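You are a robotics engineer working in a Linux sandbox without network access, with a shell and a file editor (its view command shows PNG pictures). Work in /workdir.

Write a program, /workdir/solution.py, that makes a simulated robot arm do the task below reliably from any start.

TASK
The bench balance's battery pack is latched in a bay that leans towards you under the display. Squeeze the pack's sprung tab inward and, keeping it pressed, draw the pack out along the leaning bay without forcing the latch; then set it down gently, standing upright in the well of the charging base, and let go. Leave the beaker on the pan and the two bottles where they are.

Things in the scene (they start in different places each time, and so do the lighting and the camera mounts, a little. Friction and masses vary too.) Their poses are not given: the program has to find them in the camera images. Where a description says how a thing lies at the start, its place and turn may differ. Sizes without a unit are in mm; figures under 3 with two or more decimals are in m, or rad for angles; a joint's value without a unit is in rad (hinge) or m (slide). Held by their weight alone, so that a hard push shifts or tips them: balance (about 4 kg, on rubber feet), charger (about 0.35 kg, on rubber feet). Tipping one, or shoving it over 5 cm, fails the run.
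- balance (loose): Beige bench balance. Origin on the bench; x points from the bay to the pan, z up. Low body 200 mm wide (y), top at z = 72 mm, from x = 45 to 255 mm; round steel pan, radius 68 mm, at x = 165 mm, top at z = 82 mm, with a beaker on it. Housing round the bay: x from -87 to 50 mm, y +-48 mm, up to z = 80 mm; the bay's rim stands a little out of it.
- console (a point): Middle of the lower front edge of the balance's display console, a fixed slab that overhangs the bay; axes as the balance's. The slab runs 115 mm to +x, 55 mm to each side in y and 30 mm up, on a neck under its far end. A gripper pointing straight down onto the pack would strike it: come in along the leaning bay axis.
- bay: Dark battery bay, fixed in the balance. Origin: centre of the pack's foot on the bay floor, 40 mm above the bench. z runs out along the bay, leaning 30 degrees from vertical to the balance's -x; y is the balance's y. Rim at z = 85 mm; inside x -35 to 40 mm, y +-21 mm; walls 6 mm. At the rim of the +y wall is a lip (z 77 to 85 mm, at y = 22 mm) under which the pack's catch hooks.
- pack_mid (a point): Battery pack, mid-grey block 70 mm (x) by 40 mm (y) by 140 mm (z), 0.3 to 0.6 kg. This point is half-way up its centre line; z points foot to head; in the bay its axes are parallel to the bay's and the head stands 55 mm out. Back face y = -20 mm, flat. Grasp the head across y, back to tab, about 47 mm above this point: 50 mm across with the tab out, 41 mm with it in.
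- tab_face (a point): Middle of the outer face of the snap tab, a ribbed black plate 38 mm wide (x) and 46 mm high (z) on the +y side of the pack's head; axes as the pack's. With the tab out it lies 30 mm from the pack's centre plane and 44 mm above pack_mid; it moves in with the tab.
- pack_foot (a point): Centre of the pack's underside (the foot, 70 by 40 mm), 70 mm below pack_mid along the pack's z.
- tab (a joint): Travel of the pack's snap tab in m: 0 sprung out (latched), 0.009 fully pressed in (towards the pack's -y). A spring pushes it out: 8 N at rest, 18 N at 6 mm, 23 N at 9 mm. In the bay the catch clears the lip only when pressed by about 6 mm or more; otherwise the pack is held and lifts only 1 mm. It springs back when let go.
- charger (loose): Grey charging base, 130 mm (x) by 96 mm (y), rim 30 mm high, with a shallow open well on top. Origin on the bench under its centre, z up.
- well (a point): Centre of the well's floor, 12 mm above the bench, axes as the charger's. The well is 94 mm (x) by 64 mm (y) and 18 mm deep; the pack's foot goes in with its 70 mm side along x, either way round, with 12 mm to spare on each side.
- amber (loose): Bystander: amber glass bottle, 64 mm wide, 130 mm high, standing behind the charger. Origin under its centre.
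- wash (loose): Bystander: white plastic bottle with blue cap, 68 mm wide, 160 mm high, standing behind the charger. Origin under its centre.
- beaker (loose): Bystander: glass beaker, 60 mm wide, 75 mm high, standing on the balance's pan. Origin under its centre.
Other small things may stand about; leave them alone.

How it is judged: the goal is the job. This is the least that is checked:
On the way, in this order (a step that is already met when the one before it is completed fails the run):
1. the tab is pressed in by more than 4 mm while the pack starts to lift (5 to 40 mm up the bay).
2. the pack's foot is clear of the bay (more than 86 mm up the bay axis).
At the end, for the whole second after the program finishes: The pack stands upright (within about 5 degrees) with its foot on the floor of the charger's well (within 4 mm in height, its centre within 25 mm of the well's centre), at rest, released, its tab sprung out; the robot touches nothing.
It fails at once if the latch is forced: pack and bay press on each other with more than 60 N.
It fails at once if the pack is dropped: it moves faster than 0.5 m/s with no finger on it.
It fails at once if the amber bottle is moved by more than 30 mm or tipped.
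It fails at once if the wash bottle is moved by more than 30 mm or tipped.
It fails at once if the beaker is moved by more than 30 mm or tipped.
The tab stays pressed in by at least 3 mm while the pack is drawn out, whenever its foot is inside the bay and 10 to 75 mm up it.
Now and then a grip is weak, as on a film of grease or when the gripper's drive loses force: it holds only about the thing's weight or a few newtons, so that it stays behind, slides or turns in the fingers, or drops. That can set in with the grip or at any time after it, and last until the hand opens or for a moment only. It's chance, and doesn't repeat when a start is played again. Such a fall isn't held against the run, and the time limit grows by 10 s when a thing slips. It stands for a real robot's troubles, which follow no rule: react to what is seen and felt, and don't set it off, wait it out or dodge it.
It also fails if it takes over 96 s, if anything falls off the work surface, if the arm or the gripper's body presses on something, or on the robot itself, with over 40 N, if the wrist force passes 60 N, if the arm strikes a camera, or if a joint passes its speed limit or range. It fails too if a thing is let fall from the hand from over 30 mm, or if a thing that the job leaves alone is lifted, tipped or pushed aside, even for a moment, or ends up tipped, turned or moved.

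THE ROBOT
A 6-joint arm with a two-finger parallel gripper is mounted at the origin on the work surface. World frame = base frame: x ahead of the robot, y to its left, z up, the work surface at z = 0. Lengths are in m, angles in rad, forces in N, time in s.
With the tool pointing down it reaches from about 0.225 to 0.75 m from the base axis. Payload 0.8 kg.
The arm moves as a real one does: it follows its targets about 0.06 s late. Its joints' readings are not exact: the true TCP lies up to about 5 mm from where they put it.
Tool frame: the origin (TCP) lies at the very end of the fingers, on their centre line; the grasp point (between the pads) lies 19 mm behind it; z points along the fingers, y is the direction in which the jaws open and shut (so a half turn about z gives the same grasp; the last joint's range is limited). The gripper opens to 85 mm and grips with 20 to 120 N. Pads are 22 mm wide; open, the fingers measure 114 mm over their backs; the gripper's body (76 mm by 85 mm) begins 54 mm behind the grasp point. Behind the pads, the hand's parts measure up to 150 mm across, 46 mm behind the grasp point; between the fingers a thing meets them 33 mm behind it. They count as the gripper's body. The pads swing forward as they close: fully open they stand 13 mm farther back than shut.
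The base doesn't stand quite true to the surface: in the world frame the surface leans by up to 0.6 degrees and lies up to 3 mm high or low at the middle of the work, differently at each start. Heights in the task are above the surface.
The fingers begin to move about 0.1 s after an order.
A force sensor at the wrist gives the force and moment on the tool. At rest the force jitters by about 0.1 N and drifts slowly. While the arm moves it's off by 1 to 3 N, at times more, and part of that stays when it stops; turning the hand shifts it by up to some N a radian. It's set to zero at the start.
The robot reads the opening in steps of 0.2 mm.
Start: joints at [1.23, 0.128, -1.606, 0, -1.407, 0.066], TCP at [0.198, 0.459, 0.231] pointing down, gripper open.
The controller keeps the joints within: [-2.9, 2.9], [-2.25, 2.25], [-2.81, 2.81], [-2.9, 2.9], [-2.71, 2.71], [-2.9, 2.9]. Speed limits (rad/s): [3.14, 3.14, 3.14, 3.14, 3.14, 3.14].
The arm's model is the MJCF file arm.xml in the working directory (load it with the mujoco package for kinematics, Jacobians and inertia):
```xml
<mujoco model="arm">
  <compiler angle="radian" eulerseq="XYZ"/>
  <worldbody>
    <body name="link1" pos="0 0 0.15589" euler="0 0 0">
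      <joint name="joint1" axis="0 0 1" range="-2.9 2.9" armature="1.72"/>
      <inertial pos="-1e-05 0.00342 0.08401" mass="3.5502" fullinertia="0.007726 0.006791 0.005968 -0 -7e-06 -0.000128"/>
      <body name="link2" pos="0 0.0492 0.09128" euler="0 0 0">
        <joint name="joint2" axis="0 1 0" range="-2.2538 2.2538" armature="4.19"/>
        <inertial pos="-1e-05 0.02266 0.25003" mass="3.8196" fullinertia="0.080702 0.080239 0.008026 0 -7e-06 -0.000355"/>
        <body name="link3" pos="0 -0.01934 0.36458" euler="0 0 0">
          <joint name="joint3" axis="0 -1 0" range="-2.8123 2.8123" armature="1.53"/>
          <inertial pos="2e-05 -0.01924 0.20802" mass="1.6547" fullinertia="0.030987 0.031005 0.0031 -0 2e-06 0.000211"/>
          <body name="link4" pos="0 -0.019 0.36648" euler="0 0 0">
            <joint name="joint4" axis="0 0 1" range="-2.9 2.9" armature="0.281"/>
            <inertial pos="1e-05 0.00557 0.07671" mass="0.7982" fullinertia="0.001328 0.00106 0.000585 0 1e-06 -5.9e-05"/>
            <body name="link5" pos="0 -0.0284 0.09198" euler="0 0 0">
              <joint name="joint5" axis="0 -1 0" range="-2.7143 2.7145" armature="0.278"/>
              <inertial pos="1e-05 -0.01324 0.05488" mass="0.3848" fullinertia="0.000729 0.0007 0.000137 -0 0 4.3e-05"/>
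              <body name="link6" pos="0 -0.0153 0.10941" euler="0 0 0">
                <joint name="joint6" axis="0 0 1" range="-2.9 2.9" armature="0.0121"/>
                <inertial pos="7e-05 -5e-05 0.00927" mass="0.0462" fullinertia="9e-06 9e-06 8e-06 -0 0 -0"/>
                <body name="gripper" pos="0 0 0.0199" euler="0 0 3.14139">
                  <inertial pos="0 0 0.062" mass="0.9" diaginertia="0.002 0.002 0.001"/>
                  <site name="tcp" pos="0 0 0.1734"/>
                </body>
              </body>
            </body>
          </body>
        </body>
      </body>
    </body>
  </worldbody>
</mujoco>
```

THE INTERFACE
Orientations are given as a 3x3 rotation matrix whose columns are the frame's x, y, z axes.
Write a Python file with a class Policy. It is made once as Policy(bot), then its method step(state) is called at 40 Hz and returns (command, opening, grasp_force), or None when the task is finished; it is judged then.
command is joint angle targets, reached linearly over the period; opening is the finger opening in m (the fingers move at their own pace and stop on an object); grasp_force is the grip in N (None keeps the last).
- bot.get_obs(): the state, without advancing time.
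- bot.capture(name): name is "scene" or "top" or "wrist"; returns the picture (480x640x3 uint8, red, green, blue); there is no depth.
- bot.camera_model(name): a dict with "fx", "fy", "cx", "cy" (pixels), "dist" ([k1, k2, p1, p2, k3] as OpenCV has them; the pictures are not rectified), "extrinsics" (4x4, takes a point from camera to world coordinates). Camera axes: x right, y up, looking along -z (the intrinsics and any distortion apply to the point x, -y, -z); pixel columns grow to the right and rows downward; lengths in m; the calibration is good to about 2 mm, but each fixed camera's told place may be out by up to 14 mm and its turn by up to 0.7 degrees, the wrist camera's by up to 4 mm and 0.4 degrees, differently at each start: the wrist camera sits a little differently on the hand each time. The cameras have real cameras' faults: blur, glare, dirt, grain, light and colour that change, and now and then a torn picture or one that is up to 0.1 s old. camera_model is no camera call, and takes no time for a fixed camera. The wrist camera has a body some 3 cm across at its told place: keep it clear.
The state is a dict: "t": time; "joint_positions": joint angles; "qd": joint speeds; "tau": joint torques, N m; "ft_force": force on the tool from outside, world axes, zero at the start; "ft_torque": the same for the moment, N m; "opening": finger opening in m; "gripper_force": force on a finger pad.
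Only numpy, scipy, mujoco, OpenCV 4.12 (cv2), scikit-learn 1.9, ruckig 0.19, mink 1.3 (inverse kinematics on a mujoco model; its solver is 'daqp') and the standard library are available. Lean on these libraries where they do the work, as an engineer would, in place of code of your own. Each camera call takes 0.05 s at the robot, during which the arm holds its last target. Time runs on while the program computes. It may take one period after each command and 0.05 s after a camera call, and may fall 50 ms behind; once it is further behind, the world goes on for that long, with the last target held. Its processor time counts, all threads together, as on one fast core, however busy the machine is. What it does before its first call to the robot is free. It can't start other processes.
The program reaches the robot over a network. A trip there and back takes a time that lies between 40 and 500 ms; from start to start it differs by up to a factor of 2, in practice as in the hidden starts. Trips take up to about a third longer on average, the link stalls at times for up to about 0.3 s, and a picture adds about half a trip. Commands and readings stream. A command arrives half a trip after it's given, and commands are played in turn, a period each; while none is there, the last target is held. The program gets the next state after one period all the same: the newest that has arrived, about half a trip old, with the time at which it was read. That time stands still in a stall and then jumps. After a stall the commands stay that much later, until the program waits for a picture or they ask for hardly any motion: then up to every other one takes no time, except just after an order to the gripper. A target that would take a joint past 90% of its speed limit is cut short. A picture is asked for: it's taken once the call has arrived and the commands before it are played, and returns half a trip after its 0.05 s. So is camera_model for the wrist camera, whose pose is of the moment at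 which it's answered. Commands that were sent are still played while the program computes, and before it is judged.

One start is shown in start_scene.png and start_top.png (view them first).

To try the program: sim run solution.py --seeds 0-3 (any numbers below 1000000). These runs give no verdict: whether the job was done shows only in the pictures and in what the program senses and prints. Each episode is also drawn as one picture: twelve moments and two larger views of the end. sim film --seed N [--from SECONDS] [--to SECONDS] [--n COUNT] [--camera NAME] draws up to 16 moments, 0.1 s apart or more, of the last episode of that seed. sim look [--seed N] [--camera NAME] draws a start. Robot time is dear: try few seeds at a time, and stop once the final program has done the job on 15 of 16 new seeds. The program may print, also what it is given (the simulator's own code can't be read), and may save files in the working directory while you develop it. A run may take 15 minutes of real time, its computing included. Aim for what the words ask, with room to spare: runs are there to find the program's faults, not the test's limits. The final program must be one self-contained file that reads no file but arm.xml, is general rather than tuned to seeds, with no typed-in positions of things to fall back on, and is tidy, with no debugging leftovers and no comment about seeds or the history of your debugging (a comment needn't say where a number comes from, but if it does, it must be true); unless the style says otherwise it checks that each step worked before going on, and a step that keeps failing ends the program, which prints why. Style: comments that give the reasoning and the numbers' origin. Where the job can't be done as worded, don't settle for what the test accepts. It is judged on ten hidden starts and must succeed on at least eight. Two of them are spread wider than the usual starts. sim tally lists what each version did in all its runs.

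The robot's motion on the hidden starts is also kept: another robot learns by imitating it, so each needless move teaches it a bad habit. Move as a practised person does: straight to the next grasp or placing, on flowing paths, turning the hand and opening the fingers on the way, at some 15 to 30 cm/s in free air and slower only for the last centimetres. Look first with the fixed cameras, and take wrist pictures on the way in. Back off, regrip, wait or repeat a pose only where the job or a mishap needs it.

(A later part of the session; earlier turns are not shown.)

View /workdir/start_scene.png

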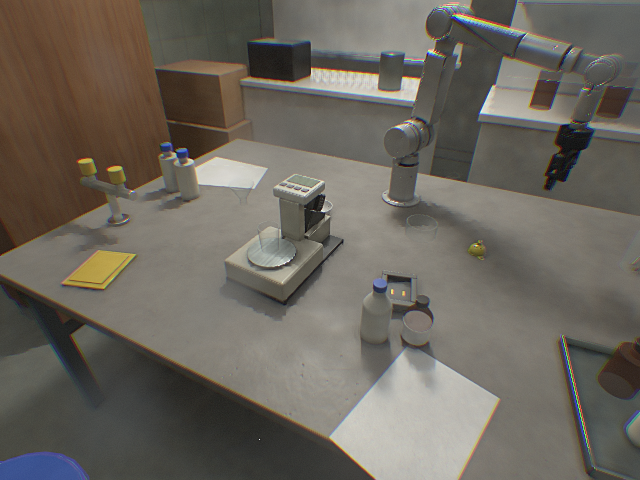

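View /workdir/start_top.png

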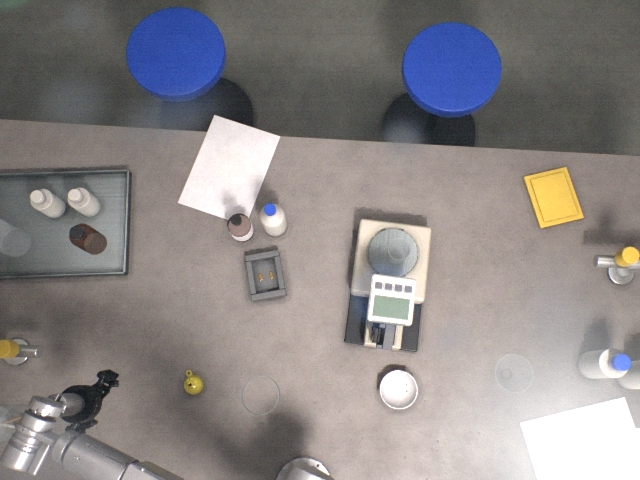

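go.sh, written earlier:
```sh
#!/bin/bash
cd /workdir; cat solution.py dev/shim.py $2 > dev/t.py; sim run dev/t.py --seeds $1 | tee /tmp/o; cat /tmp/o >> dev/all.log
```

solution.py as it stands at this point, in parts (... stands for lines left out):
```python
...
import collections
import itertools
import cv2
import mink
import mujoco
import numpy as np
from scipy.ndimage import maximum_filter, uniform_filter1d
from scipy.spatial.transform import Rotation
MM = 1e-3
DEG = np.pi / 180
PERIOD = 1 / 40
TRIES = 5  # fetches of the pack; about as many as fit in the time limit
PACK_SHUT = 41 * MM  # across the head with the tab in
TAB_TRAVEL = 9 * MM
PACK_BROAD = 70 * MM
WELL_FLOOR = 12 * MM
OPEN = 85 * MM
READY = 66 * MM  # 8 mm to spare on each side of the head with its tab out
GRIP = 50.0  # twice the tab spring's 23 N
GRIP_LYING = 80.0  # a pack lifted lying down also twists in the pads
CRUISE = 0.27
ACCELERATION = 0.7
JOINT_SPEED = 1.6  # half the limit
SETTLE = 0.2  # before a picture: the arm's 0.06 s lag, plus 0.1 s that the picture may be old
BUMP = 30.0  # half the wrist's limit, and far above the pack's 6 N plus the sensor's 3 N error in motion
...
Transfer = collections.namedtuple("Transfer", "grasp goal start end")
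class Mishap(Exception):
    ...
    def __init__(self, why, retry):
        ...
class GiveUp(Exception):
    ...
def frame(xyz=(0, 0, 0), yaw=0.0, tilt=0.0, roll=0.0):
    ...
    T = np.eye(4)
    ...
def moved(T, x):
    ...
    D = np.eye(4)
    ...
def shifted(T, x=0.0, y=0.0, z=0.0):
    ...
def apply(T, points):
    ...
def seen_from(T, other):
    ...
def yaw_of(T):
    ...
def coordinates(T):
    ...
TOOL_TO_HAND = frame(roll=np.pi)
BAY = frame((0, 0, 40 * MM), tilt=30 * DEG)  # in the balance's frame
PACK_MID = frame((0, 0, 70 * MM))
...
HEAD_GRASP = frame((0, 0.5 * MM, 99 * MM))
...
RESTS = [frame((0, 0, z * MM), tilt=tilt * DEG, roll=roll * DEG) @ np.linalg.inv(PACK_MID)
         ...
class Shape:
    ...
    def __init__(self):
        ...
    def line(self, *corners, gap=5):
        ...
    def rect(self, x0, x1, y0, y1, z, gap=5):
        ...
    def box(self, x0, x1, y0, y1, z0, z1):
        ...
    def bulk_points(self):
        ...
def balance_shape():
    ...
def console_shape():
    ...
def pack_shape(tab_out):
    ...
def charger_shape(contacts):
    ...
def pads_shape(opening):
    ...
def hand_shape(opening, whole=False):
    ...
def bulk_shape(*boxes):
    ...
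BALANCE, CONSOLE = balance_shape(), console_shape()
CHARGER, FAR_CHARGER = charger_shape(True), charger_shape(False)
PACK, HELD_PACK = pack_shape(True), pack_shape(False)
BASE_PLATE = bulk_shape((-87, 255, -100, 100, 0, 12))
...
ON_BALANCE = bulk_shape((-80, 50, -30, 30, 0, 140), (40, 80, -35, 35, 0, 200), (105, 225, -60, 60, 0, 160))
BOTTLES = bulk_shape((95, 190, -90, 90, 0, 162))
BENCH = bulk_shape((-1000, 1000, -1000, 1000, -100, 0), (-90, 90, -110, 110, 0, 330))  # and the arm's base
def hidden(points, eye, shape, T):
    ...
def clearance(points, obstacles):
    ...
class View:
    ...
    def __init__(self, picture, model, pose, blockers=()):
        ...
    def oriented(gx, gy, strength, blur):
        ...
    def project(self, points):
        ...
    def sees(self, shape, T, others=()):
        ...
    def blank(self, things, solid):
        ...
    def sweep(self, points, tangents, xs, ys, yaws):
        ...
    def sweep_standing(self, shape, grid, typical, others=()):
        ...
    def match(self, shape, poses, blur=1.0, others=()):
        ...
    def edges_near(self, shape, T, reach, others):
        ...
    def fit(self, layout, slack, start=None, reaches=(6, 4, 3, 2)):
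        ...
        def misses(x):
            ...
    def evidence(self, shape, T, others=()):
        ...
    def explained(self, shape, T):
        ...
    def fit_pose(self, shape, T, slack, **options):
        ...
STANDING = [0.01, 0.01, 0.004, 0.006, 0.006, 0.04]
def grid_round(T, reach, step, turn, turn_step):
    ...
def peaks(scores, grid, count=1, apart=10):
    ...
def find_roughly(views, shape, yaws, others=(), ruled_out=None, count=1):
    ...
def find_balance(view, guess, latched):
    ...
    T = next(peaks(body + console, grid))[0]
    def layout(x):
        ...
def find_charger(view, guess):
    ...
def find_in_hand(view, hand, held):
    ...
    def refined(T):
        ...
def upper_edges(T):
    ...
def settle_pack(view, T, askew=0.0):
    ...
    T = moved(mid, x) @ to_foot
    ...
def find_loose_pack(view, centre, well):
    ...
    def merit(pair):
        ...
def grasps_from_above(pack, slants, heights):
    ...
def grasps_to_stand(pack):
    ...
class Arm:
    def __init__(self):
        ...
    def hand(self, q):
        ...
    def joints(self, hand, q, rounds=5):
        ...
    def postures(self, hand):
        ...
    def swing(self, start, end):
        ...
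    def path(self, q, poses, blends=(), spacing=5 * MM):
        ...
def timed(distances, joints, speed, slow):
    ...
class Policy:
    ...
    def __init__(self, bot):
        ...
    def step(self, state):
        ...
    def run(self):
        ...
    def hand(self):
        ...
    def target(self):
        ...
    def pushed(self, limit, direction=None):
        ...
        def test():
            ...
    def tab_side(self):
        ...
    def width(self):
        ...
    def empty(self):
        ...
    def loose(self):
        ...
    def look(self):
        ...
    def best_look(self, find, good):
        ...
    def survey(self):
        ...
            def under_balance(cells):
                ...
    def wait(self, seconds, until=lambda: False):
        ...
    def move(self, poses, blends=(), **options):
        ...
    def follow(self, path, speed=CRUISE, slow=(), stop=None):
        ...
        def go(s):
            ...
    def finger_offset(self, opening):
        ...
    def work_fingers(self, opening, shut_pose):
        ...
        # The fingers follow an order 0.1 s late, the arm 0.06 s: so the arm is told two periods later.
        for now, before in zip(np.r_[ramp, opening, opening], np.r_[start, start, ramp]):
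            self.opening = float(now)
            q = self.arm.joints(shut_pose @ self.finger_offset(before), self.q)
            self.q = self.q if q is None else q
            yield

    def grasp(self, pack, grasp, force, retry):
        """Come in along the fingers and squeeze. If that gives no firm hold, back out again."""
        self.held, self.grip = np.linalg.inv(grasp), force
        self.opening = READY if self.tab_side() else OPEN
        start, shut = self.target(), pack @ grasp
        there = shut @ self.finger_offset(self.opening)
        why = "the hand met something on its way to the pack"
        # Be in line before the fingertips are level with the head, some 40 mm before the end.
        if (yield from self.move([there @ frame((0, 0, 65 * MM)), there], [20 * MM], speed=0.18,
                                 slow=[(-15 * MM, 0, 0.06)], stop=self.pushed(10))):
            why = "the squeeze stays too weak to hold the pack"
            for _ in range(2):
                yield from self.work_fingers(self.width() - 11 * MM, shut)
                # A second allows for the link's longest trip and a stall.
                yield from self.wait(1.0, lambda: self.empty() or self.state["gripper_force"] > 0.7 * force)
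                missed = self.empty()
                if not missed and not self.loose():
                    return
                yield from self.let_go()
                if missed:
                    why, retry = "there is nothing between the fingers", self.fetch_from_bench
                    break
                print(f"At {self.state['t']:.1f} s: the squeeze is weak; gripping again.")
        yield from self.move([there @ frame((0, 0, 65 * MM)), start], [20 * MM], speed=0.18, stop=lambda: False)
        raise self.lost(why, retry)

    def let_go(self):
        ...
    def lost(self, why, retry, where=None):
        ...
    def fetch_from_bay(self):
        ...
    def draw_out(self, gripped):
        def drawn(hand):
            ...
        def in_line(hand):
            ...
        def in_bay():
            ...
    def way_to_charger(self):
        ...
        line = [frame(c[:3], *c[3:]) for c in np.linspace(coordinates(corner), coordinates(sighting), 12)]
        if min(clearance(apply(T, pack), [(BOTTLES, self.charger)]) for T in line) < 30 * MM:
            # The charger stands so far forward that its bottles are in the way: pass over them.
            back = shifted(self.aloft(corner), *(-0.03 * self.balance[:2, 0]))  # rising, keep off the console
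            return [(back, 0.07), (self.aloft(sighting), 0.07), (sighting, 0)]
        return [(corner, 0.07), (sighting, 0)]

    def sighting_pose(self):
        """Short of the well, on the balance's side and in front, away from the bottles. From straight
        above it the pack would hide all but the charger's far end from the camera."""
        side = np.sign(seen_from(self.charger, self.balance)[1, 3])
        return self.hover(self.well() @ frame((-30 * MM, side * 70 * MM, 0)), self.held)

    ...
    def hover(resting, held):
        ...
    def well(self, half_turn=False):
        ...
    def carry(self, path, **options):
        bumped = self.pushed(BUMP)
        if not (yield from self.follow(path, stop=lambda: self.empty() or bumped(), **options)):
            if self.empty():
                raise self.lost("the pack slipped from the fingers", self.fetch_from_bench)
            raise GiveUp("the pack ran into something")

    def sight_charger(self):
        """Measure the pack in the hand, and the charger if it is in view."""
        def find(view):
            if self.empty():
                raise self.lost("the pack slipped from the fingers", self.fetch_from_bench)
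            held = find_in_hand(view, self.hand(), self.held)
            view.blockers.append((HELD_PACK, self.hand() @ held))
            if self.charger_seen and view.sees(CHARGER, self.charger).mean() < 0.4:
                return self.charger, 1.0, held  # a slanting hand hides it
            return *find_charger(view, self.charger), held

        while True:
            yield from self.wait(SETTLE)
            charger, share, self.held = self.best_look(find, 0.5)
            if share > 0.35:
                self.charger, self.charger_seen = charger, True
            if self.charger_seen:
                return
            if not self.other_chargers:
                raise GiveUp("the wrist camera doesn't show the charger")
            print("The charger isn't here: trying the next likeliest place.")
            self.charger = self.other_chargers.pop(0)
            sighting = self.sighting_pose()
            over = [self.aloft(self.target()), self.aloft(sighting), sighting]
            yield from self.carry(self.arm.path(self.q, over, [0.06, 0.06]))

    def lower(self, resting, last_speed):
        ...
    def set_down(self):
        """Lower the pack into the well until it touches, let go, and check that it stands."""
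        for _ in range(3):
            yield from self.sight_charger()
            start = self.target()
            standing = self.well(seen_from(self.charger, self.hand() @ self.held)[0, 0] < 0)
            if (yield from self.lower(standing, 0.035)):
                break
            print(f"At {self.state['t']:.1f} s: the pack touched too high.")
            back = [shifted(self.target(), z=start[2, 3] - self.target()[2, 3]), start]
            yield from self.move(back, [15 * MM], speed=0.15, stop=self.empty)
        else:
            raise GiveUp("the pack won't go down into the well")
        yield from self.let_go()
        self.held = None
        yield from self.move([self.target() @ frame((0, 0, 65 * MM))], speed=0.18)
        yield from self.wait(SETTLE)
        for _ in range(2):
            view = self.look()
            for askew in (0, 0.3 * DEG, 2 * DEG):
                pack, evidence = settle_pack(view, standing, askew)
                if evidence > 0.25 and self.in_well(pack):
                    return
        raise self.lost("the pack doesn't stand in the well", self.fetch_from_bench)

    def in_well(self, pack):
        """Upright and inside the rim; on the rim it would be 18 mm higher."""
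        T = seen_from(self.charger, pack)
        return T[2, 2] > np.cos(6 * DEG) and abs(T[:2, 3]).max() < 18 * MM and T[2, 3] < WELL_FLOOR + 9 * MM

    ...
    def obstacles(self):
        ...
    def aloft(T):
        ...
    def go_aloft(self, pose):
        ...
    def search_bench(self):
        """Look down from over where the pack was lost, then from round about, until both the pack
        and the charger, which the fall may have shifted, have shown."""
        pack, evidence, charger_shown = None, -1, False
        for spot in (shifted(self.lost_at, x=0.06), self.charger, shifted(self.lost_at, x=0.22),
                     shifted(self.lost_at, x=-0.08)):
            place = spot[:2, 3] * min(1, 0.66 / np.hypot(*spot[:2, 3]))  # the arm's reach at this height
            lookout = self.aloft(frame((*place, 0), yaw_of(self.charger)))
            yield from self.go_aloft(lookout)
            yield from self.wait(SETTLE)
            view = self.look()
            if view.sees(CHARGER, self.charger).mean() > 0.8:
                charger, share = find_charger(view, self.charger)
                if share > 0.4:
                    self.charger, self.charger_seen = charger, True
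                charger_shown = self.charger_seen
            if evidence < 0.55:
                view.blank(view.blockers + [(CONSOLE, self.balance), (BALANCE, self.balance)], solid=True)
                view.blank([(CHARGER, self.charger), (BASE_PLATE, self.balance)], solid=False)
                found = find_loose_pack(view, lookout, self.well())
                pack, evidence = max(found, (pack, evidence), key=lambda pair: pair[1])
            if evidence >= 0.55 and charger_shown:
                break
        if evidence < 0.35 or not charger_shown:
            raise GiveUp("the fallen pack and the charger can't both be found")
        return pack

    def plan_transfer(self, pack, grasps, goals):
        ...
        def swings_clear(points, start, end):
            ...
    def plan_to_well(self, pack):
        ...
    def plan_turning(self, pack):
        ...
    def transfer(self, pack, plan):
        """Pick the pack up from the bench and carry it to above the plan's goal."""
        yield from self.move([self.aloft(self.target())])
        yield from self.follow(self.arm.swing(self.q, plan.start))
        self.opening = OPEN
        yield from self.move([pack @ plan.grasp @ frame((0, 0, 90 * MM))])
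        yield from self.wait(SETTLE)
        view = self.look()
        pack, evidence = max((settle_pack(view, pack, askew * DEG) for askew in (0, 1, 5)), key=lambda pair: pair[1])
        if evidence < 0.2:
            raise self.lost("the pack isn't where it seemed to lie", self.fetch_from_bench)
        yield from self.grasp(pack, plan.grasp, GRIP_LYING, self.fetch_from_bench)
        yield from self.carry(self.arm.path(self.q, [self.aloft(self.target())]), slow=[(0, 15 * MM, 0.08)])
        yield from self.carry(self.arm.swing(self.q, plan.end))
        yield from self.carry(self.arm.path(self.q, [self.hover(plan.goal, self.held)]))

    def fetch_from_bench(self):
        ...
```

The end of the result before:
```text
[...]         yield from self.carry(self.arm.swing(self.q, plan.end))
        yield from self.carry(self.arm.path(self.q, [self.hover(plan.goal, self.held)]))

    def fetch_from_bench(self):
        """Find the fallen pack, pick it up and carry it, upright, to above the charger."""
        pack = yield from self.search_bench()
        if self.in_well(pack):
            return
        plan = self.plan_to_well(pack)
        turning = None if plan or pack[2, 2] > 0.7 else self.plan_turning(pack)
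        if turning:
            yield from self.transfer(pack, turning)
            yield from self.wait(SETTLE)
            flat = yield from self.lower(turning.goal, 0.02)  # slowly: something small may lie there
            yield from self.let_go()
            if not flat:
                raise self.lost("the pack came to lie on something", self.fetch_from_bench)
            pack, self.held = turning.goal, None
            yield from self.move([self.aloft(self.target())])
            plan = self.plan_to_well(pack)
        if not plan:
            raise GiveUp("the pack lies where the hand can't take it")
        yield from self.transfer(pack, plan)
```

```bash
cd /workdir && sed -n 925,985p solution.py; cat dev/go.sh; cat dev/i_turn.py; sim tally | tail -20
```

```text

    def fetch_from_bay(self):
        """Squeeze the tab, draw the pack out and carry it to above the charger."""
        # 210 mm up the bay the camera sees console, pack and base plate, and the fingers are 55 mm
        # from the console: twice what the fixed cameras may be out.
        yield from self.move([self.balance @ BAY @ frame((0, 0, 210 * MM))])
        yield from self.wait(SETTLE)
        latched = self.latched_evidence is None
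        balance, share, pack, evidence = self.best_look(lambda view: find_balance(view, self.balance, latched), 0.7)
        if share < 0.45:
            raise GiveUp("the wrist camera doesn't show the balance")
        if latched:
            self.latched_evidence = evidence
            # The fixed cameras are out by about as much at the charger as they were here.
            self.charger = shifted(self.charger, *(balance - self.balance)[:2, 3])
        elif evidence < 0.4 * self.latched_evidence and self.may_have_fallen:
            raise self.lost("the pack isn't in the bay", self.fetch_from_bench)
        self.balance, self.may_have_fallen = balance, False
        yield from self.grasp(pack, HEAD_GRASP, GRIP, self.fetch_from_bay)
        yield from self.draw_out(pack @ HEAD_GRASP)

    def draw_out(self, gripped):
        def drawn(hand):
            return seen_from(gripped, hand)[2, 3]

        def in_line(hand):
            return np.linalg.norm(seen_from(gripped, hand)[:2, 3]) < 10 * MM

        def in_bay():
            return in_line(self.hand()) and drawn(self.hand()) < 80 * MM

        jammed = self.pushed(BUMP)
        for _ in range(3):
            # The pack lies on the bay's lower wall: ease it 2 mm into the 5 mm of play. Its foot is clear
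            # after 86 mm; the path bends only after 105 mm, in case it has slid in the fingers.
            done = drawn(self.target())
            axis = [(gripped @ frame((2 * MM, 0, z)), blend) for z, blend in ((0.03, 0.01), (0.14, 0.035))
                    if z > done + 5 * MM and in_line(self.target())]
            poses, blends = zip(*axis, *self.way_to_charger())
            # Slowly until the catch is past the 8 mm lip.
            if (yield from self.move(poses, blends, slow=[(0, 8 * MM - done, 0.04), (0, 0.09 - done, 0.13)],
                                     stop=lambda: self.empty() or jammed() or (in_bay() and self.loose()))):
                return
            stuck, where = jammed(), self.hand()
            yield from self.wait(0.4, self.empty)  # for the readings to catch up
            if self.empty():
                self.may_have_fallen = drawn(where) > 80 * MM
                raise self.lost("the pack slipped from the fingers",
                                self.fetch_from_bay if in_line(where) else self.fetch_from_bench, where)
            if stuck and not in_line(self.hand()):
                raise GiveUp("the pack ran into something")
            if stuck or (in_bay() and self.loose()):
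                break
        # Don't draw it on with the tab out, and don't let it fall: lower it until the bay carries it.
        # It may have slid down already, so the touch can come at any height: go slowly.
        yield from self.move([gripped], speed=0.015, stop=self.pushed(8, gripped[:3, 2]))
        yield from self.let_go()
        raise self.lost("the pack jammed or its tab came out", self.fetch_from_bay)

    def way_to_charger(self):
        """(pose, blend) pairs from the top of the pull to just short of the well."""
#!/bin/bash
cd /workdir; cat solution.py dev/shim.py $2 > dev/t.py; sim run dev/t.py --seeds $1 | tee /tmp/o; cat /tmp/o >> dev/all.log
TRIG=lambda s,loc:loc[2]>.215;DUR=7;VAL=.0512
_P2=Policy
class Policy(_P2):
    n=0
    def step(s,st):
        r=_P2.step(s,st)
        if r is None or s.held is None and not s.n: return r
        loc=seen_from(s.balance@BAY,s.target())[:3,3] 
        if s.n or (s.opening<.035 and TRIG(s,loc)):
            s.n+=1
            if s.n==1: print('INJECT',st['t'])
            if s.n<=DUR and not getattr(s,'over',0):
                if r[1]>.055: s.over=1
                else: return r[0],VAL,r[2]
        return r
versions 1-9: 37 runs
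version 10, dev/t.py: 2 runs, on seeds 15-16; peak wrist force 61 N, highest fall 0 mm, largest shift of a thing to be left alone 0 mm
version 11, dev/t.py: 2 runs, on seeds 17-18; peak wrist force 12 N, highest fall 0 mm, largest shift of a thing to be left alone 0 mm
version 12, dev/t.py: 2 runs, on seeds 19-20; peak wrist force 60 N, highest fall 26 mm, largest shift of a thing to be left alone 0 mm
version 13, dev/t.py: 2 runs, on seeds 16-17; peak wrist force 52 N, highest fall 0 mm, largest shift of a thing to be left alone 0 mm
version 14, dev/t.py: 4 runs, on seeds 21-24; peak wrist force 17 N, highest fall 114 mm, largest shift of a thing to be left alone 88 mm
version 15, dev/t.py: 2 runs, on seeds 15-16; peak wrist force 28 N, highest fall 0 mm, largest shift of a thing to be left alone 0 mm
version 16, dev/t.py: 2 runs, on seeds 19-20; peak wrist force 15 N, highest fall 41 mm, largest shift of a thing to be left alone 0 mm
version 17, dev/t.py: 1 runs, on seeds 14; peak wrist force 20 N, highest fall 0 mm, largest shift of a thing to be left alone 0 mm
version 18, dev/t.py: 8 runs, on seeds 30-37; peak wrist force 14 N, highest fall 0 mm, largest shift of a thing to be left alone 0 mm
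version 19, dev/t.py: 1 runs, on seeds 14; peak wrist force 20 N, highest fall 0 mm, largest shift of a thing to be left alone 0 mm
version 20, dev/t.py: 3 runs, on seeds 25-27; peak wrist force 12 N, highest fall 0 mm, largest shift of a thing to be left alone 0 mm
version 21, dev/t.py: 3 runs, on seeds 25-27; peak wrist force 62 N, highest fall 88 mm, largest shift of a thing to be left alone 34 mm
The program as it stands hasn't run.
```

```bash
cd /workdir && cp solution.py dev/before_final.py && python - <<'E'
s=open('solution.py').read()
def rep(a,b):
    global s
    assert s.count(a)==1,(s.count(a),a)
    s=s.replace(a,b)
rep('''                if evidence > 0.25 and self.in_well(pack):
''','''                # Seen at a slant, few of the pack's top edges show: then its whole outline must match.
                if (evidence > 0.25 or view.match(PACK, [pack])[0] > 0.4) and self.in_well(pack):
''')
rep('''        """Upright and inside the rim; on the rim it would be 18 mm higher."""
        T = seen_from(self.charger, pack)
        return T[2, 2] > np.cos(6 * DEG) and abs(T[:2, 3]).max() < 18 * MM and T[2, 3] < WELL_FLOOR + 9 * MM
''','''        """Upright, lengthwise and with its centre over the well's floor. Height is hard to see from
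        above, but with an edge on the 18 mm rim the 70 mm foot would lean by 15 degrees."""
        T = seen_from(self.charger, pack)
        return T[2, 2] > np.cos(6 * DEG) and abs(T[0, 0]) > np.cos(30 * DEG) and all(abs(T[:2, 3]) < (0.035, 0.028))
''')
rep('''view.sees(CHARGER, self.charger).mean() < 0.4:
                return self.charger, 1.0, held  # a slanting hand hides it''','''view.sees(CHARGER, self.charger).mean() < 0.6:
                return self.charger, 1.0, held  # too much of it is hidden to improve on what is known''')
rep('''            if share > 0.35:
                self.charger, self.charger_seen = charger, True
''','''            self.note_charger(charger, share)
''')
rep('''                charger, share = find_charger(view, self.charger)
                if share > 0.4:
                    self.charger, self.charger_seen = charger, True
''','''                self.note_charger(*find_charger(view, self.charger))
''')
rep('''    def sight_charger(self):
''','''    def note_charger(self, charger, share):
        """A fair match improves on the fixed cameras' guess; only a good one replaces an earlier match."""
        if share > (0.55 if self.charger_seen else 0.38):
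            self.charger, self.charger_seen = charger, True

    def sight_charger(self):
''')
rep('''            start = self.target()
            standing = self.well(seen_from(self.charger, self.hand() @ self.held)[0, 0] < 0)
''','''            half_turn = seen_from(self.charger, self.hand() @ self.held)[0, 0] < 0
            standing = self.well(half_turn)
''')
rep('''            back = [shifted(self.target(), z=start[2, 3] - self.target()[2, 3]), start]
            yield from self.move(back, [15 * MM], speed=0.15, stop=self.empty)
''','''            # Look again from beside the well; with a slanting hand there may be room only above it.
            again = self.sighting_pose(half_turn) if self.held[2, 2] > 0.9 else self.hover(standing, self.held)
            back = [shifted(self.target(), z=again[2, 3] - self.target()[2, 3]), again]
            yield from self.move(back, [15 * MM], speed=0.15, stop=self.empty)
''')
rep('''    def sighting_pose(self):''','''    def sighting_pose(self, half_turn=False):''')
rep('''self.hover(self.well() @ frame((-30 * MM, side * 70 * MM, 0)), self.held)''','''self.hover(self.charger @ frame((-30 * MM, side * 70 * MM, WELL_FLOOR), np.pi * half_turn), self.held)''')
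rep('''    def grasp(self, pack, grasp, force, retry):
        """Come in along the fingers and squeeze. If that gives no firm hold, back out again."""''','''    def grasp(self, pack, grasp, force, slow, retry):
        """Come in along the fingers, as slowly as timed() is told by slow, and squeeze. If that gives
        no firm hold, back out again."""''')
rep('''                                 slow=[(-15 * MM, 0, 0.06)], stop=self.pushed(10))):''','''                                 slow=slow, stop=self.pushed(10))):''')
rep('''self.grasp(pack, HEAD_GRASP, GRIP, self.fetch_from_bay)''','''self.grasp(pack, HEAD_GRASP, GRIP, [(-15 * MM, 0, 0.06)], self.fetch_from_bay)''')
rep('''        yield from self.grasp(pack, plan.grasp, GRIP_LYING, self.fetch_from_bench)''','''        # Slowly: small things that the program doesn't know of may stand beside the pack.
        yield from self.grasp(pack, plan.grasp, GRIP_LYING, [(-65 * MM, 0, 0.025)], self.fetch_from_bench)''')
open('solution.py','w').write(s)
E
awk 'length>120{print FILENAME": "FNR}' solution.py; cat dev/shim.py; grep -h -i "charger" dev/all.log | tail -40
```

```text


import pickle as _pk, time as _tm
_Base=Policy
class _Bot:
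    def __init__(s,b): s.b=b;s.pics=[];s.models={}
    def get_obs(s): return s.b.get_obs()
    def camera_model(s,n):
        s.models[n]=s.b.camera_model(n);return s.models[n]
    def capture(s,n):
        im=s.b.capture(n);s.pics.append(dict(n=n,img=im,st=s.b.get_obs()));return im
class Policy(_Base):
    def __init__(s,bot):
        s._b=_Bot(bot);s._log=[];s._fn='/workdir/data/r_%d.pkl'%(_tm.time()*1e6);print(s._fn);_Base.__init__(s,s._b)
    def _save(s): _pk.dump(dict(log=s._log,pics=s._b.pics,models=s._b.models,mount=getattr(s,'mount',None),bal=s.balance,ch=s.charger),open(s._fn,'wb'))
    def step(s,st):
        try: r=_Base.step(s,st)
        except BaseException: s._save();raise
        s._log.append(dict(st=st,cmd=r,target=s.target(),H=s.arm.hand(st['joint_positions'])))
        if r is None: s._save()
        return r
np.set_printoptions(precision=1,suppress=True,linewidth=200)
def _c(T):
    r=Rotation.from_matrix(T[:3,:3]).as_rotvec();return np.r_[T[:3,3]*1e3,r/DEG]
def _wrap(name,show):
    f=globals()[name]
    def g(*a,**k):
        r=f(*a,**k);print(name,*show(r,*a));return r
    globals()[name]=g
_wrap('find_balance',lambda r,v,g,l:(_c(seen_from(g,r[0])),_c(seen_from(r[0]@BAY,r[2])),round(r[1],2),round(r[3],2)))
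_wrap('find_charger',lambda r,v,g:(_c(seen_from(g,r[0])),round(r[1],2)))
_wrap('find_in_hand',lambda r,v,h,g:(_c(seen_from(g,r)),round(v.match(HELD_PACK,[h@r])[0],2)))
_iw=_Base.in_well
def _in(s,p): print('in_well',_c(seen_from(s.charger,p)));return _iw(s,p)
_Base.in_well=_in
_lg=_Base.let_go
def _l(s):
    print('let_go t %.1f foot'%s.state['t'],_c(seen_from(s.charger,s.hand()@s.held)),s.state['ft_force']);yield from _lg(s)
_Base.let_go=_l
_wrap('find_loose_pack',lambda r,*a:(r[0][:3,3]*1e3,r[0][2,:3]*10,round(r[1],2)))
_sp=settle_pack
def settle_pack(v,T,askew=False):
    import sys
    r=_sp(v,T,askew)
    if sys._getframe(1).f_code.co_name in('set_down','fetch_from_bench'): print('settle',_c(seen_from(T,r[0])),round(r[1],2))
    return r
    find_charger [ 6.9 -7.4 -0.  -0.   0.  -1.1] 0.6
    find_charger [-0.3  0.  -1.9 -0.   0.   0.6] 0.82
    find_charger [21.  -7.2 -0.5 -0.  -0.  -1.8] 0.63
    find_charger [ 5.6 13.1  1.5  0.   0.   0.5] 0.55
    find_charger [-2.8 -0.  -1.5  0.   0.  -0.8] 0.54
    find_charger [-4.7 19.1  0.8 -0.   0.   1.7] 0.82
    find_charger [ 3.5 -0.5 -3.3  0.   0.  -0.4] 0.62
    find_charger [ 1.6  5.1 -1.2 -0.  -0.  -0.4] 0.77
    find_charger [ 4.9 -1.1  2.4 -0.  -0.   1. ] 0.75
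    find_charger [-3.2 -1.7  0.9  0.  -0.  -0.3] 0.72
    find_charger [-0.5  0.8 -4.2  0.   0.  -0.9] 0.43
    find_charger [ 8.4  5.5  0.1 -0.   0.  -0. ] 0.8
    find_charger [ 2.5 -1.6  2.5 -0.   0.   0.1] 0.76
    find_charger [13.6  8.2 -0.6 -0.  -0.   2.5] 0.74
    find_charger [ 2.8 -3.1  0.7 -0.1 -0.   0. ] 0.77
    find_charger [ 3.1 15.2  1.7 -0.  -0.  -0.6] 0.68
    find_charger [ -3.7 -15.7  -3.1  -0.   -0.   -0.9] 0.62
    find_charger [ 4.8 -1.   2.1 -0.  -0.   1. ] 0.75
    find_charger [ 3.6  1.5 -2.1  0.  -0.  -0.3] 0.73
    find_charger [ 0.8 -1.2  3.1 -0.   0.  -1. ] 0.68
    find_charger [-0.  -0.6 -3.8  0.   0.   0.4] 0.62
    find_charger [ 1.3  4.9  1.8 -0.1 -0.  -0.3] 0.75
    find_charger [-2.4  0.1 -3.3  0.1 -0.  -0.3] 0.79
    find_charger [-0.7 -1.7 -4.1  0.1  0.  -0.3] 0.55
    find_charger [ 0.9 -1.4  1.8 -0.  -0.  -0.5] 0.69
    find_charger [-2.7  5.5 -0.3  0.1 -0.  -0.1] 0.6
    find_charger [-4.1  2.2 -3.4 -0.  -0.  -0.9] 0.74
    find_charger [ 5.7 -7.1 -1.4 -0.1 -0.   0.5] 0.79
    find_charger [ 0.4 -4.8  3.3  0.  -0.  -1. ] 0.85
    find_charger [-2.5  3.2  0.3  0.   0.   0.6] 0.67
    find_charger [-3.   9.1 -1.5  0.1 -0.  -0.3] 0.73
    find_charger [16.5 -5.7 -2.   0.  -0.1 -1.2] 0.7
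    find_charger [ 10.3 -17.2  -0.6   0.1   0.   -0.9] 0.65
    find_charger [-5.6 -6.3 -0.2  0.   0.1 -0.9] 0.59
    find_charger [ 2.1  8.5  2.6 -0.  -0.1  0.4] 0.69
    find_charger [ 11.  -15.5   0.8   0.    0.   -0.1] 0.79
    find_charger [-7.1 -6.2 -0.8  0.   0.  -0.9] 0.7
    find_charger [17.7  2.3  0.5 -0.  -0.  -0.4] 0.45
    find_charger [-31.6  -2.   -0.   -0.    0.    0.3] 0.78
    find_charger [ 2.1  8.5  2.4  0.  -0.1  0.5] 0.73
```

```bash
cd /workdir && python - <<'E'
s=open('solution.py').read()
a='''            # Look again from beside the well; with a slanting hand there may be room only above it.
            again = self.sighting_pose(half_turn) if self.held[2, 2] > 0.9 else self.hover(standing, self.held)
'''
b='''            again = self.hover(standing, self.held)  # a slanting hand may have no room elsewhere
            if self.held[2, 2] > 0.9:
                again, self.charger_seen = self.sighting_pose(half_turn), False
'''
assert a in s
open('solution.py','w').write(s.replace(a,b))
E
sed -i "s/round(r\[1\],2))\n    return r/X/" dev/shim.py
sed -i "s/print('settle',_c(seen_from(T,r\[0\])),round(r\[1\],2))/print('settle',_c(seen_from(T,r[0])),round(r[1],2),round(v.match(PACK,[r[0]])[0],2))/" dev/shim.py
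dev/go.sh 26-26 dev/i_turn.py
```

```text
seed 26: ran (30.24 s, 2.62 s of it while the program computed)
  peaks (forces smoothed over 0.04 s; joint_speed as a share of its limit): {'wrist_N': 9.85, 'joint_speed': 0.36}
  printed:
    /workdir/data/r_1799222285945230.pkl
    find_balance [ 6.9 -9.7 -2.4 -0.1 -0.1 -0.7] [-0.3  0.2  0.3 -0.  -0.  -0. ] 0.87 0.67
    INJECT 8.1583
    At 8.9 s: the pack slipped from the fingers.
    find_charger [-7.1 -6.3 -1.   0.   0.  -0.9] 0.7
    find_loose_pack [478.1  -3.2  16.6] [ 0.1 10.  -0. ] 0.9
    in_well [-100.4  229.4   17.5   85.3  -33.9  -32.9]
    find_in_hand [-0.  -1.4 -1.2 -1.6  0.1 -0.1] 0.52
    let_go t 26.8 foot [ 0.5 -0.2 14.3 -0.1 -0.1  0. ] [-1.2  0.3  0.2]
    settle [ 0.7  1.2  1.5  0.5 -0.1  0.4] 0.17 0.58
    in_well [ 0.7  1.2 13.5  0.5 -0.1  0.4]
    Done: the pack stands in the well.
seed 26 drawn, picture: /workdir/pics/film_70_26.png
1 run
```

```bash
cd /workdir && cat > dev/i_rim.py <<'E'
_fc2=find_charger;_n=[0]
def find_charger(v,g):
    T,s=_fc2(v,g);_n[0]+=1
    return (T@frame((0,0.02,0)),max(s,.6)) if _n[0]==1 else (T,s)
E
dev/go.sh 38-38 dev/i_rim.py
```

```text
seed 38: ran (18.11 s, 0.79 s of it while the program computed)
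  peaks (forces smoothed over 0.04 s; joint_speed as a share of its limit): {'wrist_N': 25.76, 'joint_speed': 0.39}
  printed:
    /workdir/data/r_1799222327431876.pkl
    find_balance [ 0.7 -2.8 -1.4 -0.5 -0.4 -0.1] [ 0.3 -0.2 -0.1  0.  -0.   0. ] 0.92 0.6
    find_in_hand [-0.1  0.3  0.6 -0.1 -0.2  0.2] 0.53
    find_charger [-3.6 -0.1  1.2  0.   0.  -0.7] 0.73
    At 11.0 s: the pack touched too high.
    find_in_hand [-0.1 -0.1 -0.1 -0.1  0.   0.2] 0.59
    find_charger [ -0.7 -20.7  -1.1   0.    0.   -0.4] 0.77
    let_go t 14.7 foot [ 0.5 -0.2 15.5 -0.  -0.1  0. ] [-1.1  0.4  0.5]
    settle [ 2.6 -1.1  2.  -0.5 -1.2  0.2] 0.51 0.54
    in_well [ 2.6 -1.1 14.  -0.5 -1.2  0.2]
    Done: the pack stands in the well.
seed 38 drawn, picture: /workdir/pics/film_71_38.png
1 run
```

```bash
cd /workdir && python - <<'E'
import ast,re,collections
src=open('solution.py').read();t=ast.parse(src)
names=collections.Counter(re.findall(r'[A-Za-z_]\w*',src))
for n in ast.walk(t):
    if isinstance(n,(ast.FunctionDef,ast.ClassDef)) and names[n.name]<2: print('unused',n.name)
    if isinstance(n,ast.Name) and isinstance(n.ctx,ast.Store) and names[n.id]<2: print('unused',n.id)
print(max(map(len,src.splitlines())),len(src.splitlines()))
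E
grep -n -i -E "seed|debug|todo|open\(" solution.py; sim run solution.py --seeds 100-107
```

```text
unused Policy
120 1236
seed 100: ran (15.74 s, 0.7 s of it while the program computed)
  peaks (forces smoothed over 0.04 s; joint_speed as a share of its limit): {'wrist_N': 8.54, 'joint_speed': 0.36}
  printed:
    Done: the pack stands in the well.
seed 101: ran (16.81 s, 0.97 s of it while the program computed)
  peaks (forces smoothed over 0.04 s; joint_speed as a share of its limit): {'wrist_N': 7.88, 'joint_speed': 0.47}
  printed:
    Done: the pack stands in the well.
seed 102: ran (15.46 s, 0.97 s of it while the program computed)
  peaks (forces smoothed over 0.04 s; joint_speed as a share of its limit): {'wrist_N': 10.16, 'joint_speed': 0.43}
  printed:
    Done: the pack stands in the well.
seed 103: ran (18.54 s, 0.93 s of it while the program computed)
  peaks (forces smoothed over 0.04 s; joint_speed as a share of its limit): {'wrist_N': 8.98, 'joint_speed': 0.33}
  printed:
    Done: the pack stands in the well.
seed 104: ran (16.35 s, 0.66 s of it while the program computed)
  peaks (forces smoothed over 0.04 s; joint_speed as a share of its limit): {'wrist_N': 9.94, 'joint_speed': 0.42}
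  printed:
    Done: the pack stands in the well.
seed 105: ran (16.43 s, 0.91 s of it while the program computed)
  peaks (forces smoothed over 0.04 s; joint_speed as a share of its limit): {'wrist_N': 11.21, 'joint_speed': 0.36}
  printed:
    Done: the pack stands in the well.
seed 106: ran (17.57 s, 0.87 s of it while the program computed)
  peaks (forces smoothed over 0.04 s; joint_speed as a share of its limit): {'wrist_N': 10.39, 'joint_speed': 0.36}
  printed:
    Done: the pack stands in the well.
seed 107: ran (16.32 s, 0.75 s of it while the program computed)
  peaks (forces smoothed over 0.04 s; joint_speed as a share of its limit): {'wrist_N': 9.78, 'joint_speed': 0.42}
  printed:
    Done: the pack stands in the well.
seed 100 drawn, picture: /workdir/pics/film_79_100.png
seed 101 drawn, picture: /workdir/pics/film_79_101.png
seed 102 drawn, picture: /workdir/pics/film_79_102.png
seed 103 drawn, picture: /workdir/pics/film_79_103.png
seed 104 drawn, picture: /workdir/pics/film_79_104.png
seed 105 drawn, picture: /workdir/pics/film_79_105.png
seed 106 drawn, picture: /workdir/pics/film_79_106.png
seed 107 drawn, picture: /workdir/pics/film_79_107.png
8 run
```

```bash
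cd /workdir && sim run solution.py --seeds 108-115
```

View /workdir/pics/film_79_103.png

```text
seed 108: ran (16.07 s, 0.73 s of it while the program computed)
  peaks (forces smoothed over 0.04 s; joint_speed as a share of its limit): {'wrist_N': 10.78, 'joint_speed': 0.37}
  printed:
    Done: the pack stands in the well.
seed 109: ran (18.19 s, 0.96 s of it while the program computed)
  peaks (forces smoothed over 0.04 s; joint_speed as a share of its limit): {'wrist_N': 10.3, 'joint_speed': 0.27}
  printed:
    Done: the pack stands in the well.
seed 110: ran (17.63 s, 0.84 s of it while the program computed)
  peaks (forces smoothed over 0.04 s; joint_speed as a share of its limit): {'wrist_N': 8.12, 'joint_speed': 0.28}
  printed:
    Done: the pack stands in the well.
seed 111: ran (16.29 s, 0.88 s of it while the program computed)
  peaks (forces smoothed over 0.04 s; joint_speed as a share of its limit): {'wrist_N': 9.67, 'joint_speed': 0.42}
  printed:
    Done: the pack stands in the well.
seed 112: ran (16.18 s, 0.97 s of it while the program computed)
  peaks (forces smoothed over 0.04 s; joint_speed as a share of its limit): {'wrist_N': 9.79, 'joint_speed': 0.33}
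  printed:
    Done: the pack stands in the well.
seed 113: ran (15.04 s, 0.82 s of it while the program computed)
  peaks (forces smoothed over 0.04 s; joint_speed as a share of its limit): {'wrist_N': 10.63, 'joint_speed': 0.28}
  printed:
    Done: the pack stands in the well.
seed 114: ran (17.63 s, 0.85 s of it while the program computed)
  peaks (forces smoothed over 0.04 s; joint_speed as a share of its limit): {'wrist_N': 9.32, 'joint_speed': 0.38}
  printed:
    Done: the pack stands in the well.
seed 115: ran (17.76 s, 0.74 s of it while the program computed)
  peaks (forces smoothed over 0.04 s; joint_speed as a share of its limit): {'wrist_N': 13.01, 'joint_speed': 0.45}
  printed:
    Done: the pack stands in the well.
seed 108 drawn, picture: /workdir/pics/film_87_108.png
seed 109 drawn, picture: /workdir/pics/film_87_109.png
seed 110 drawn, picture: /workdir/pics/film_87_110.png
seed 111 drawn, picture: /workdir/pics/film_87_111.png
seed 112 drawn, picture: /workdir/pics/film_87_112.png
seed 113 drawn, picture: /workdir/pics/film_87_113.png
seed 114 drawn, picture: /workdir/pics/film_87_114.png
seed 115 drawn, picture: /workdir/pics/film_87_115.png
8 run
```

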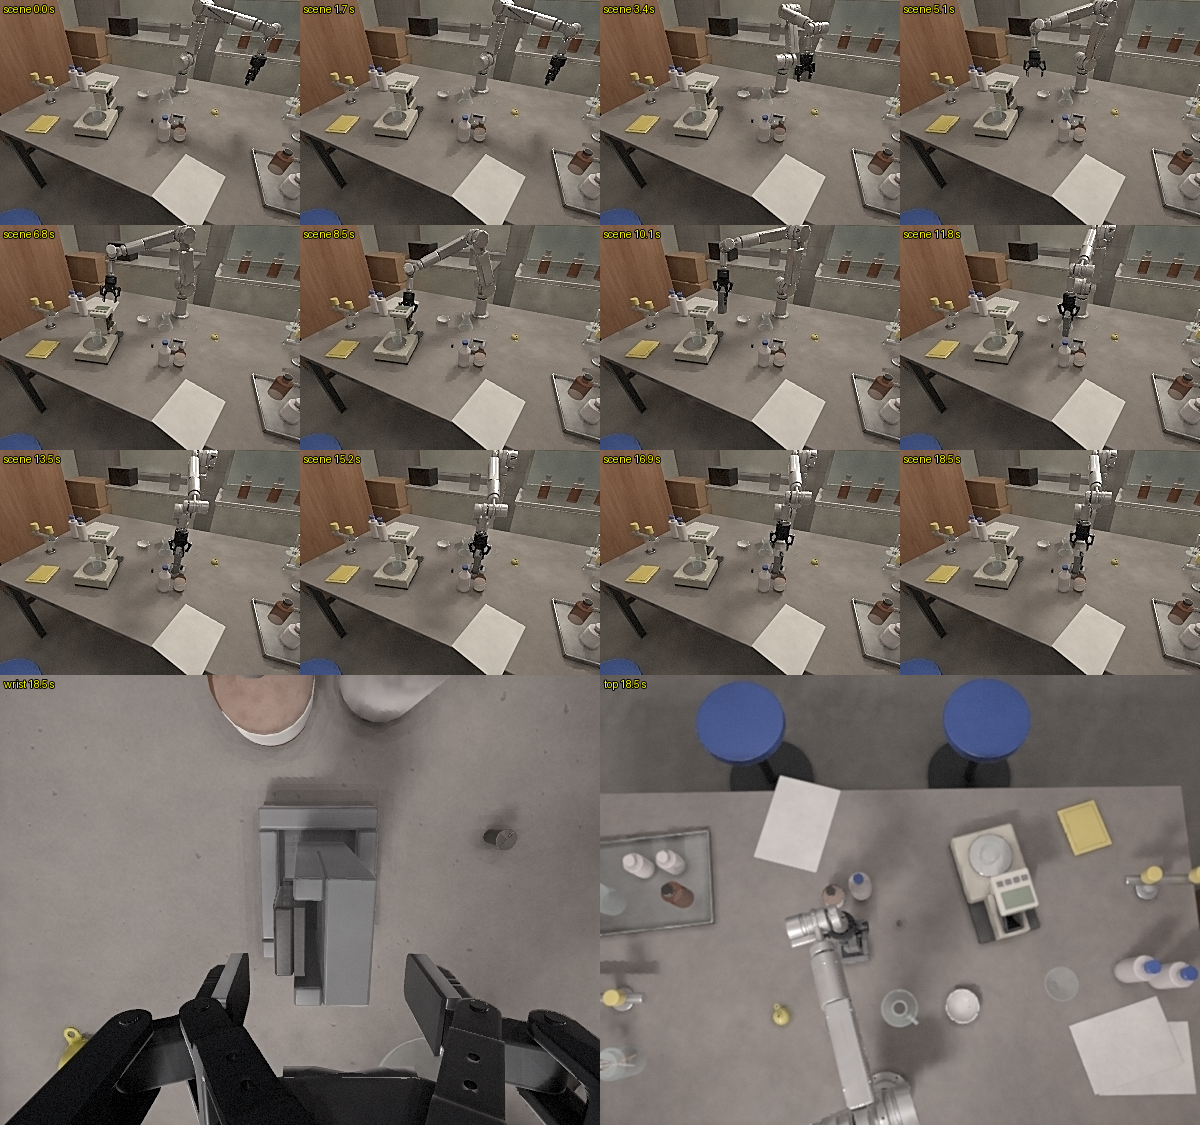

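```bash
cd /workdir && python - <<'E'
import cv2,numpy as np,glob
ims=[]
for s in range(100,116):
    im=cv2.imread(sorted(glob.glob(f'pics/film_*_{s}.png'))[-1])[675:1125,100:500].copy()
    cv2.putText(im,str(s),(5,40),0,1,(0,255,255),2);ims.append(cv2.resize(im,(340,382)))
cv2.imwrite('pics/ends.png',np.vstack([np.hstack(ims[i:i+4]) for i in range(0,16,4)]))
E
sim tally | tail -5
```

View /workdir/pics/ends.png

```text
version 20, dev/t.py: 3 runs, on seeds 25-27; peak wrist force 12 N, highest fall 0 mm, largest shift of a thing to be left alone 0 mm
version 21, dev/t.py: 3 runs, on seeds 25-27; peak wrist force 62 N, highest fall 88 mm, largest shift of a thing to be left alone 34 mm
version 22, dev/t.py: 1 runs, on seeds 26; peak wrist force 10 N, highest fall 60 mm, largest shift of a thing to be left alone 31 mm
version 23, dev/t.py: 1 runs, on seeds 38; peak wrist force 26 N, highest fall 0 mm, largest shift of a thing to be left alone 0 mm
version 24, solution.py as it stands: 16 runs, on seeds 100-115; peak wrist force 13 N, highest fall 0 mm, largest shift of a thing to be left alone 0 mm
```

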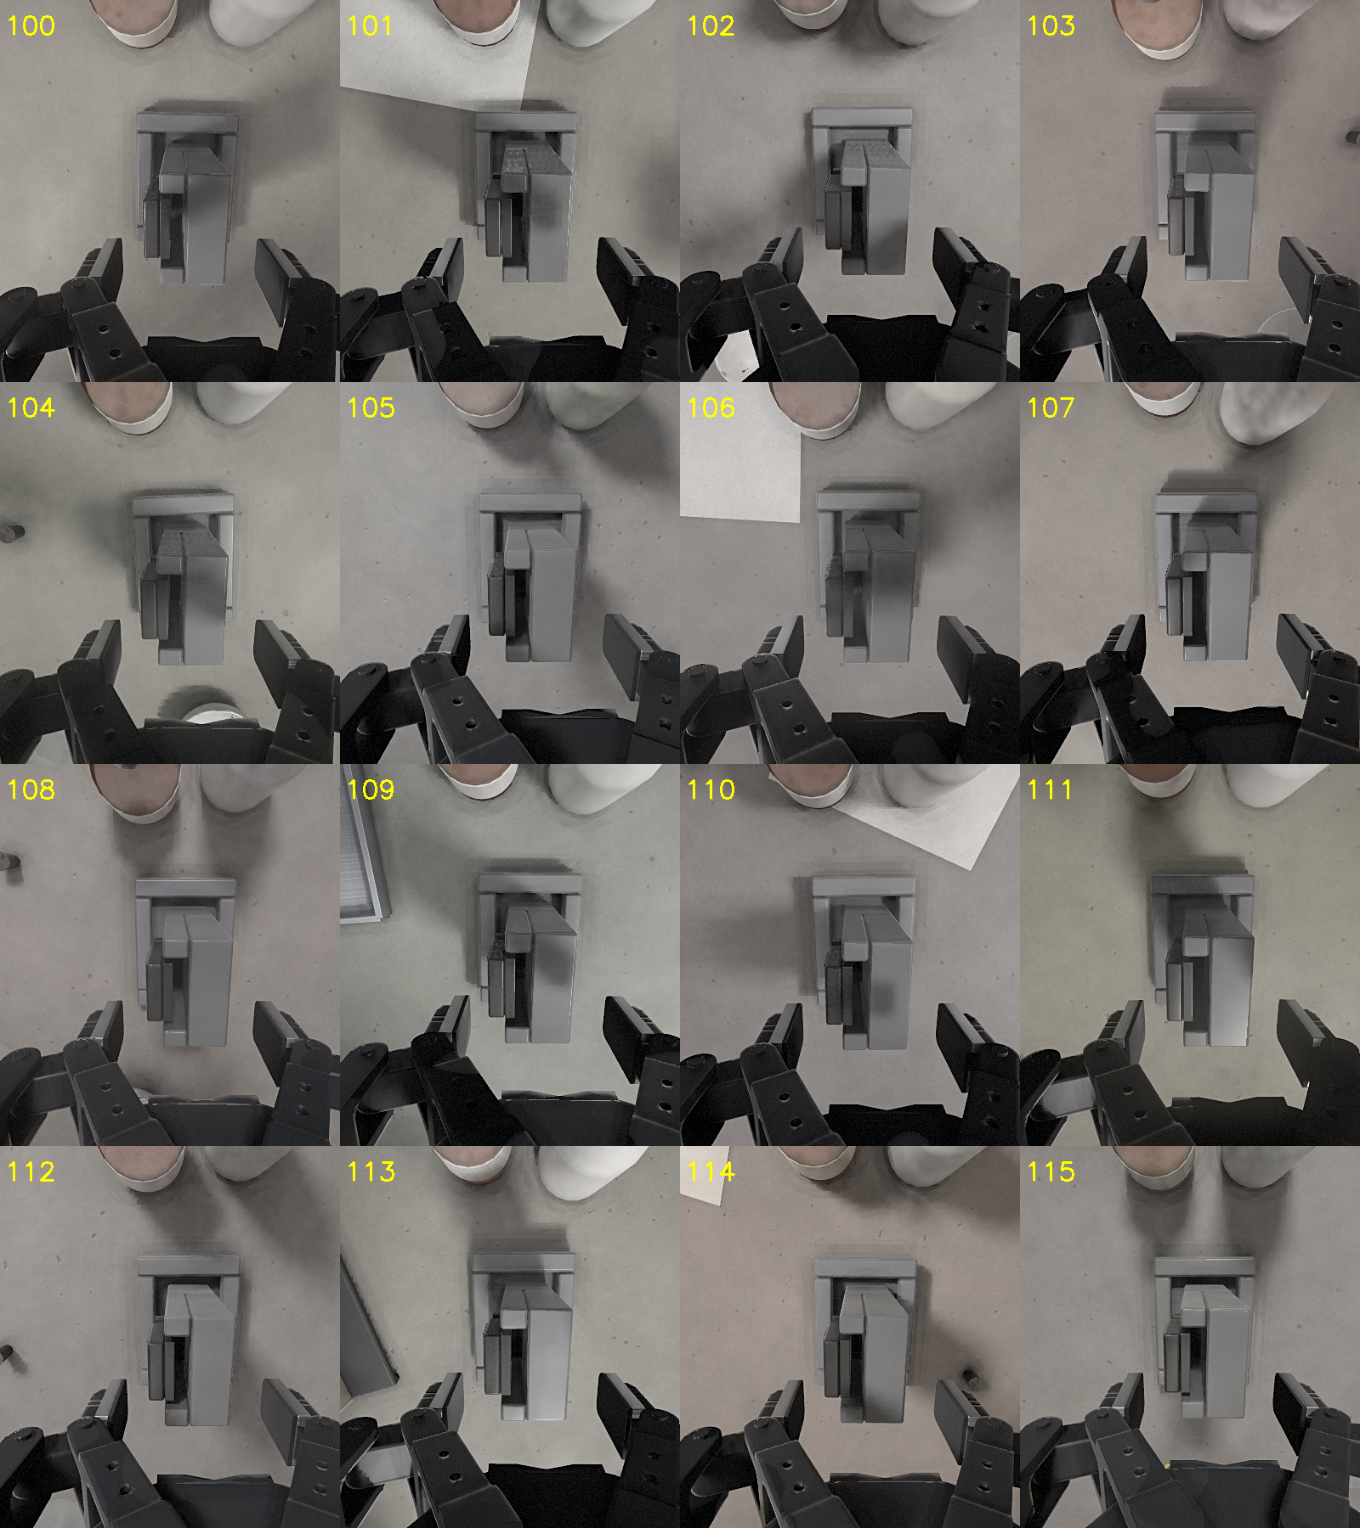

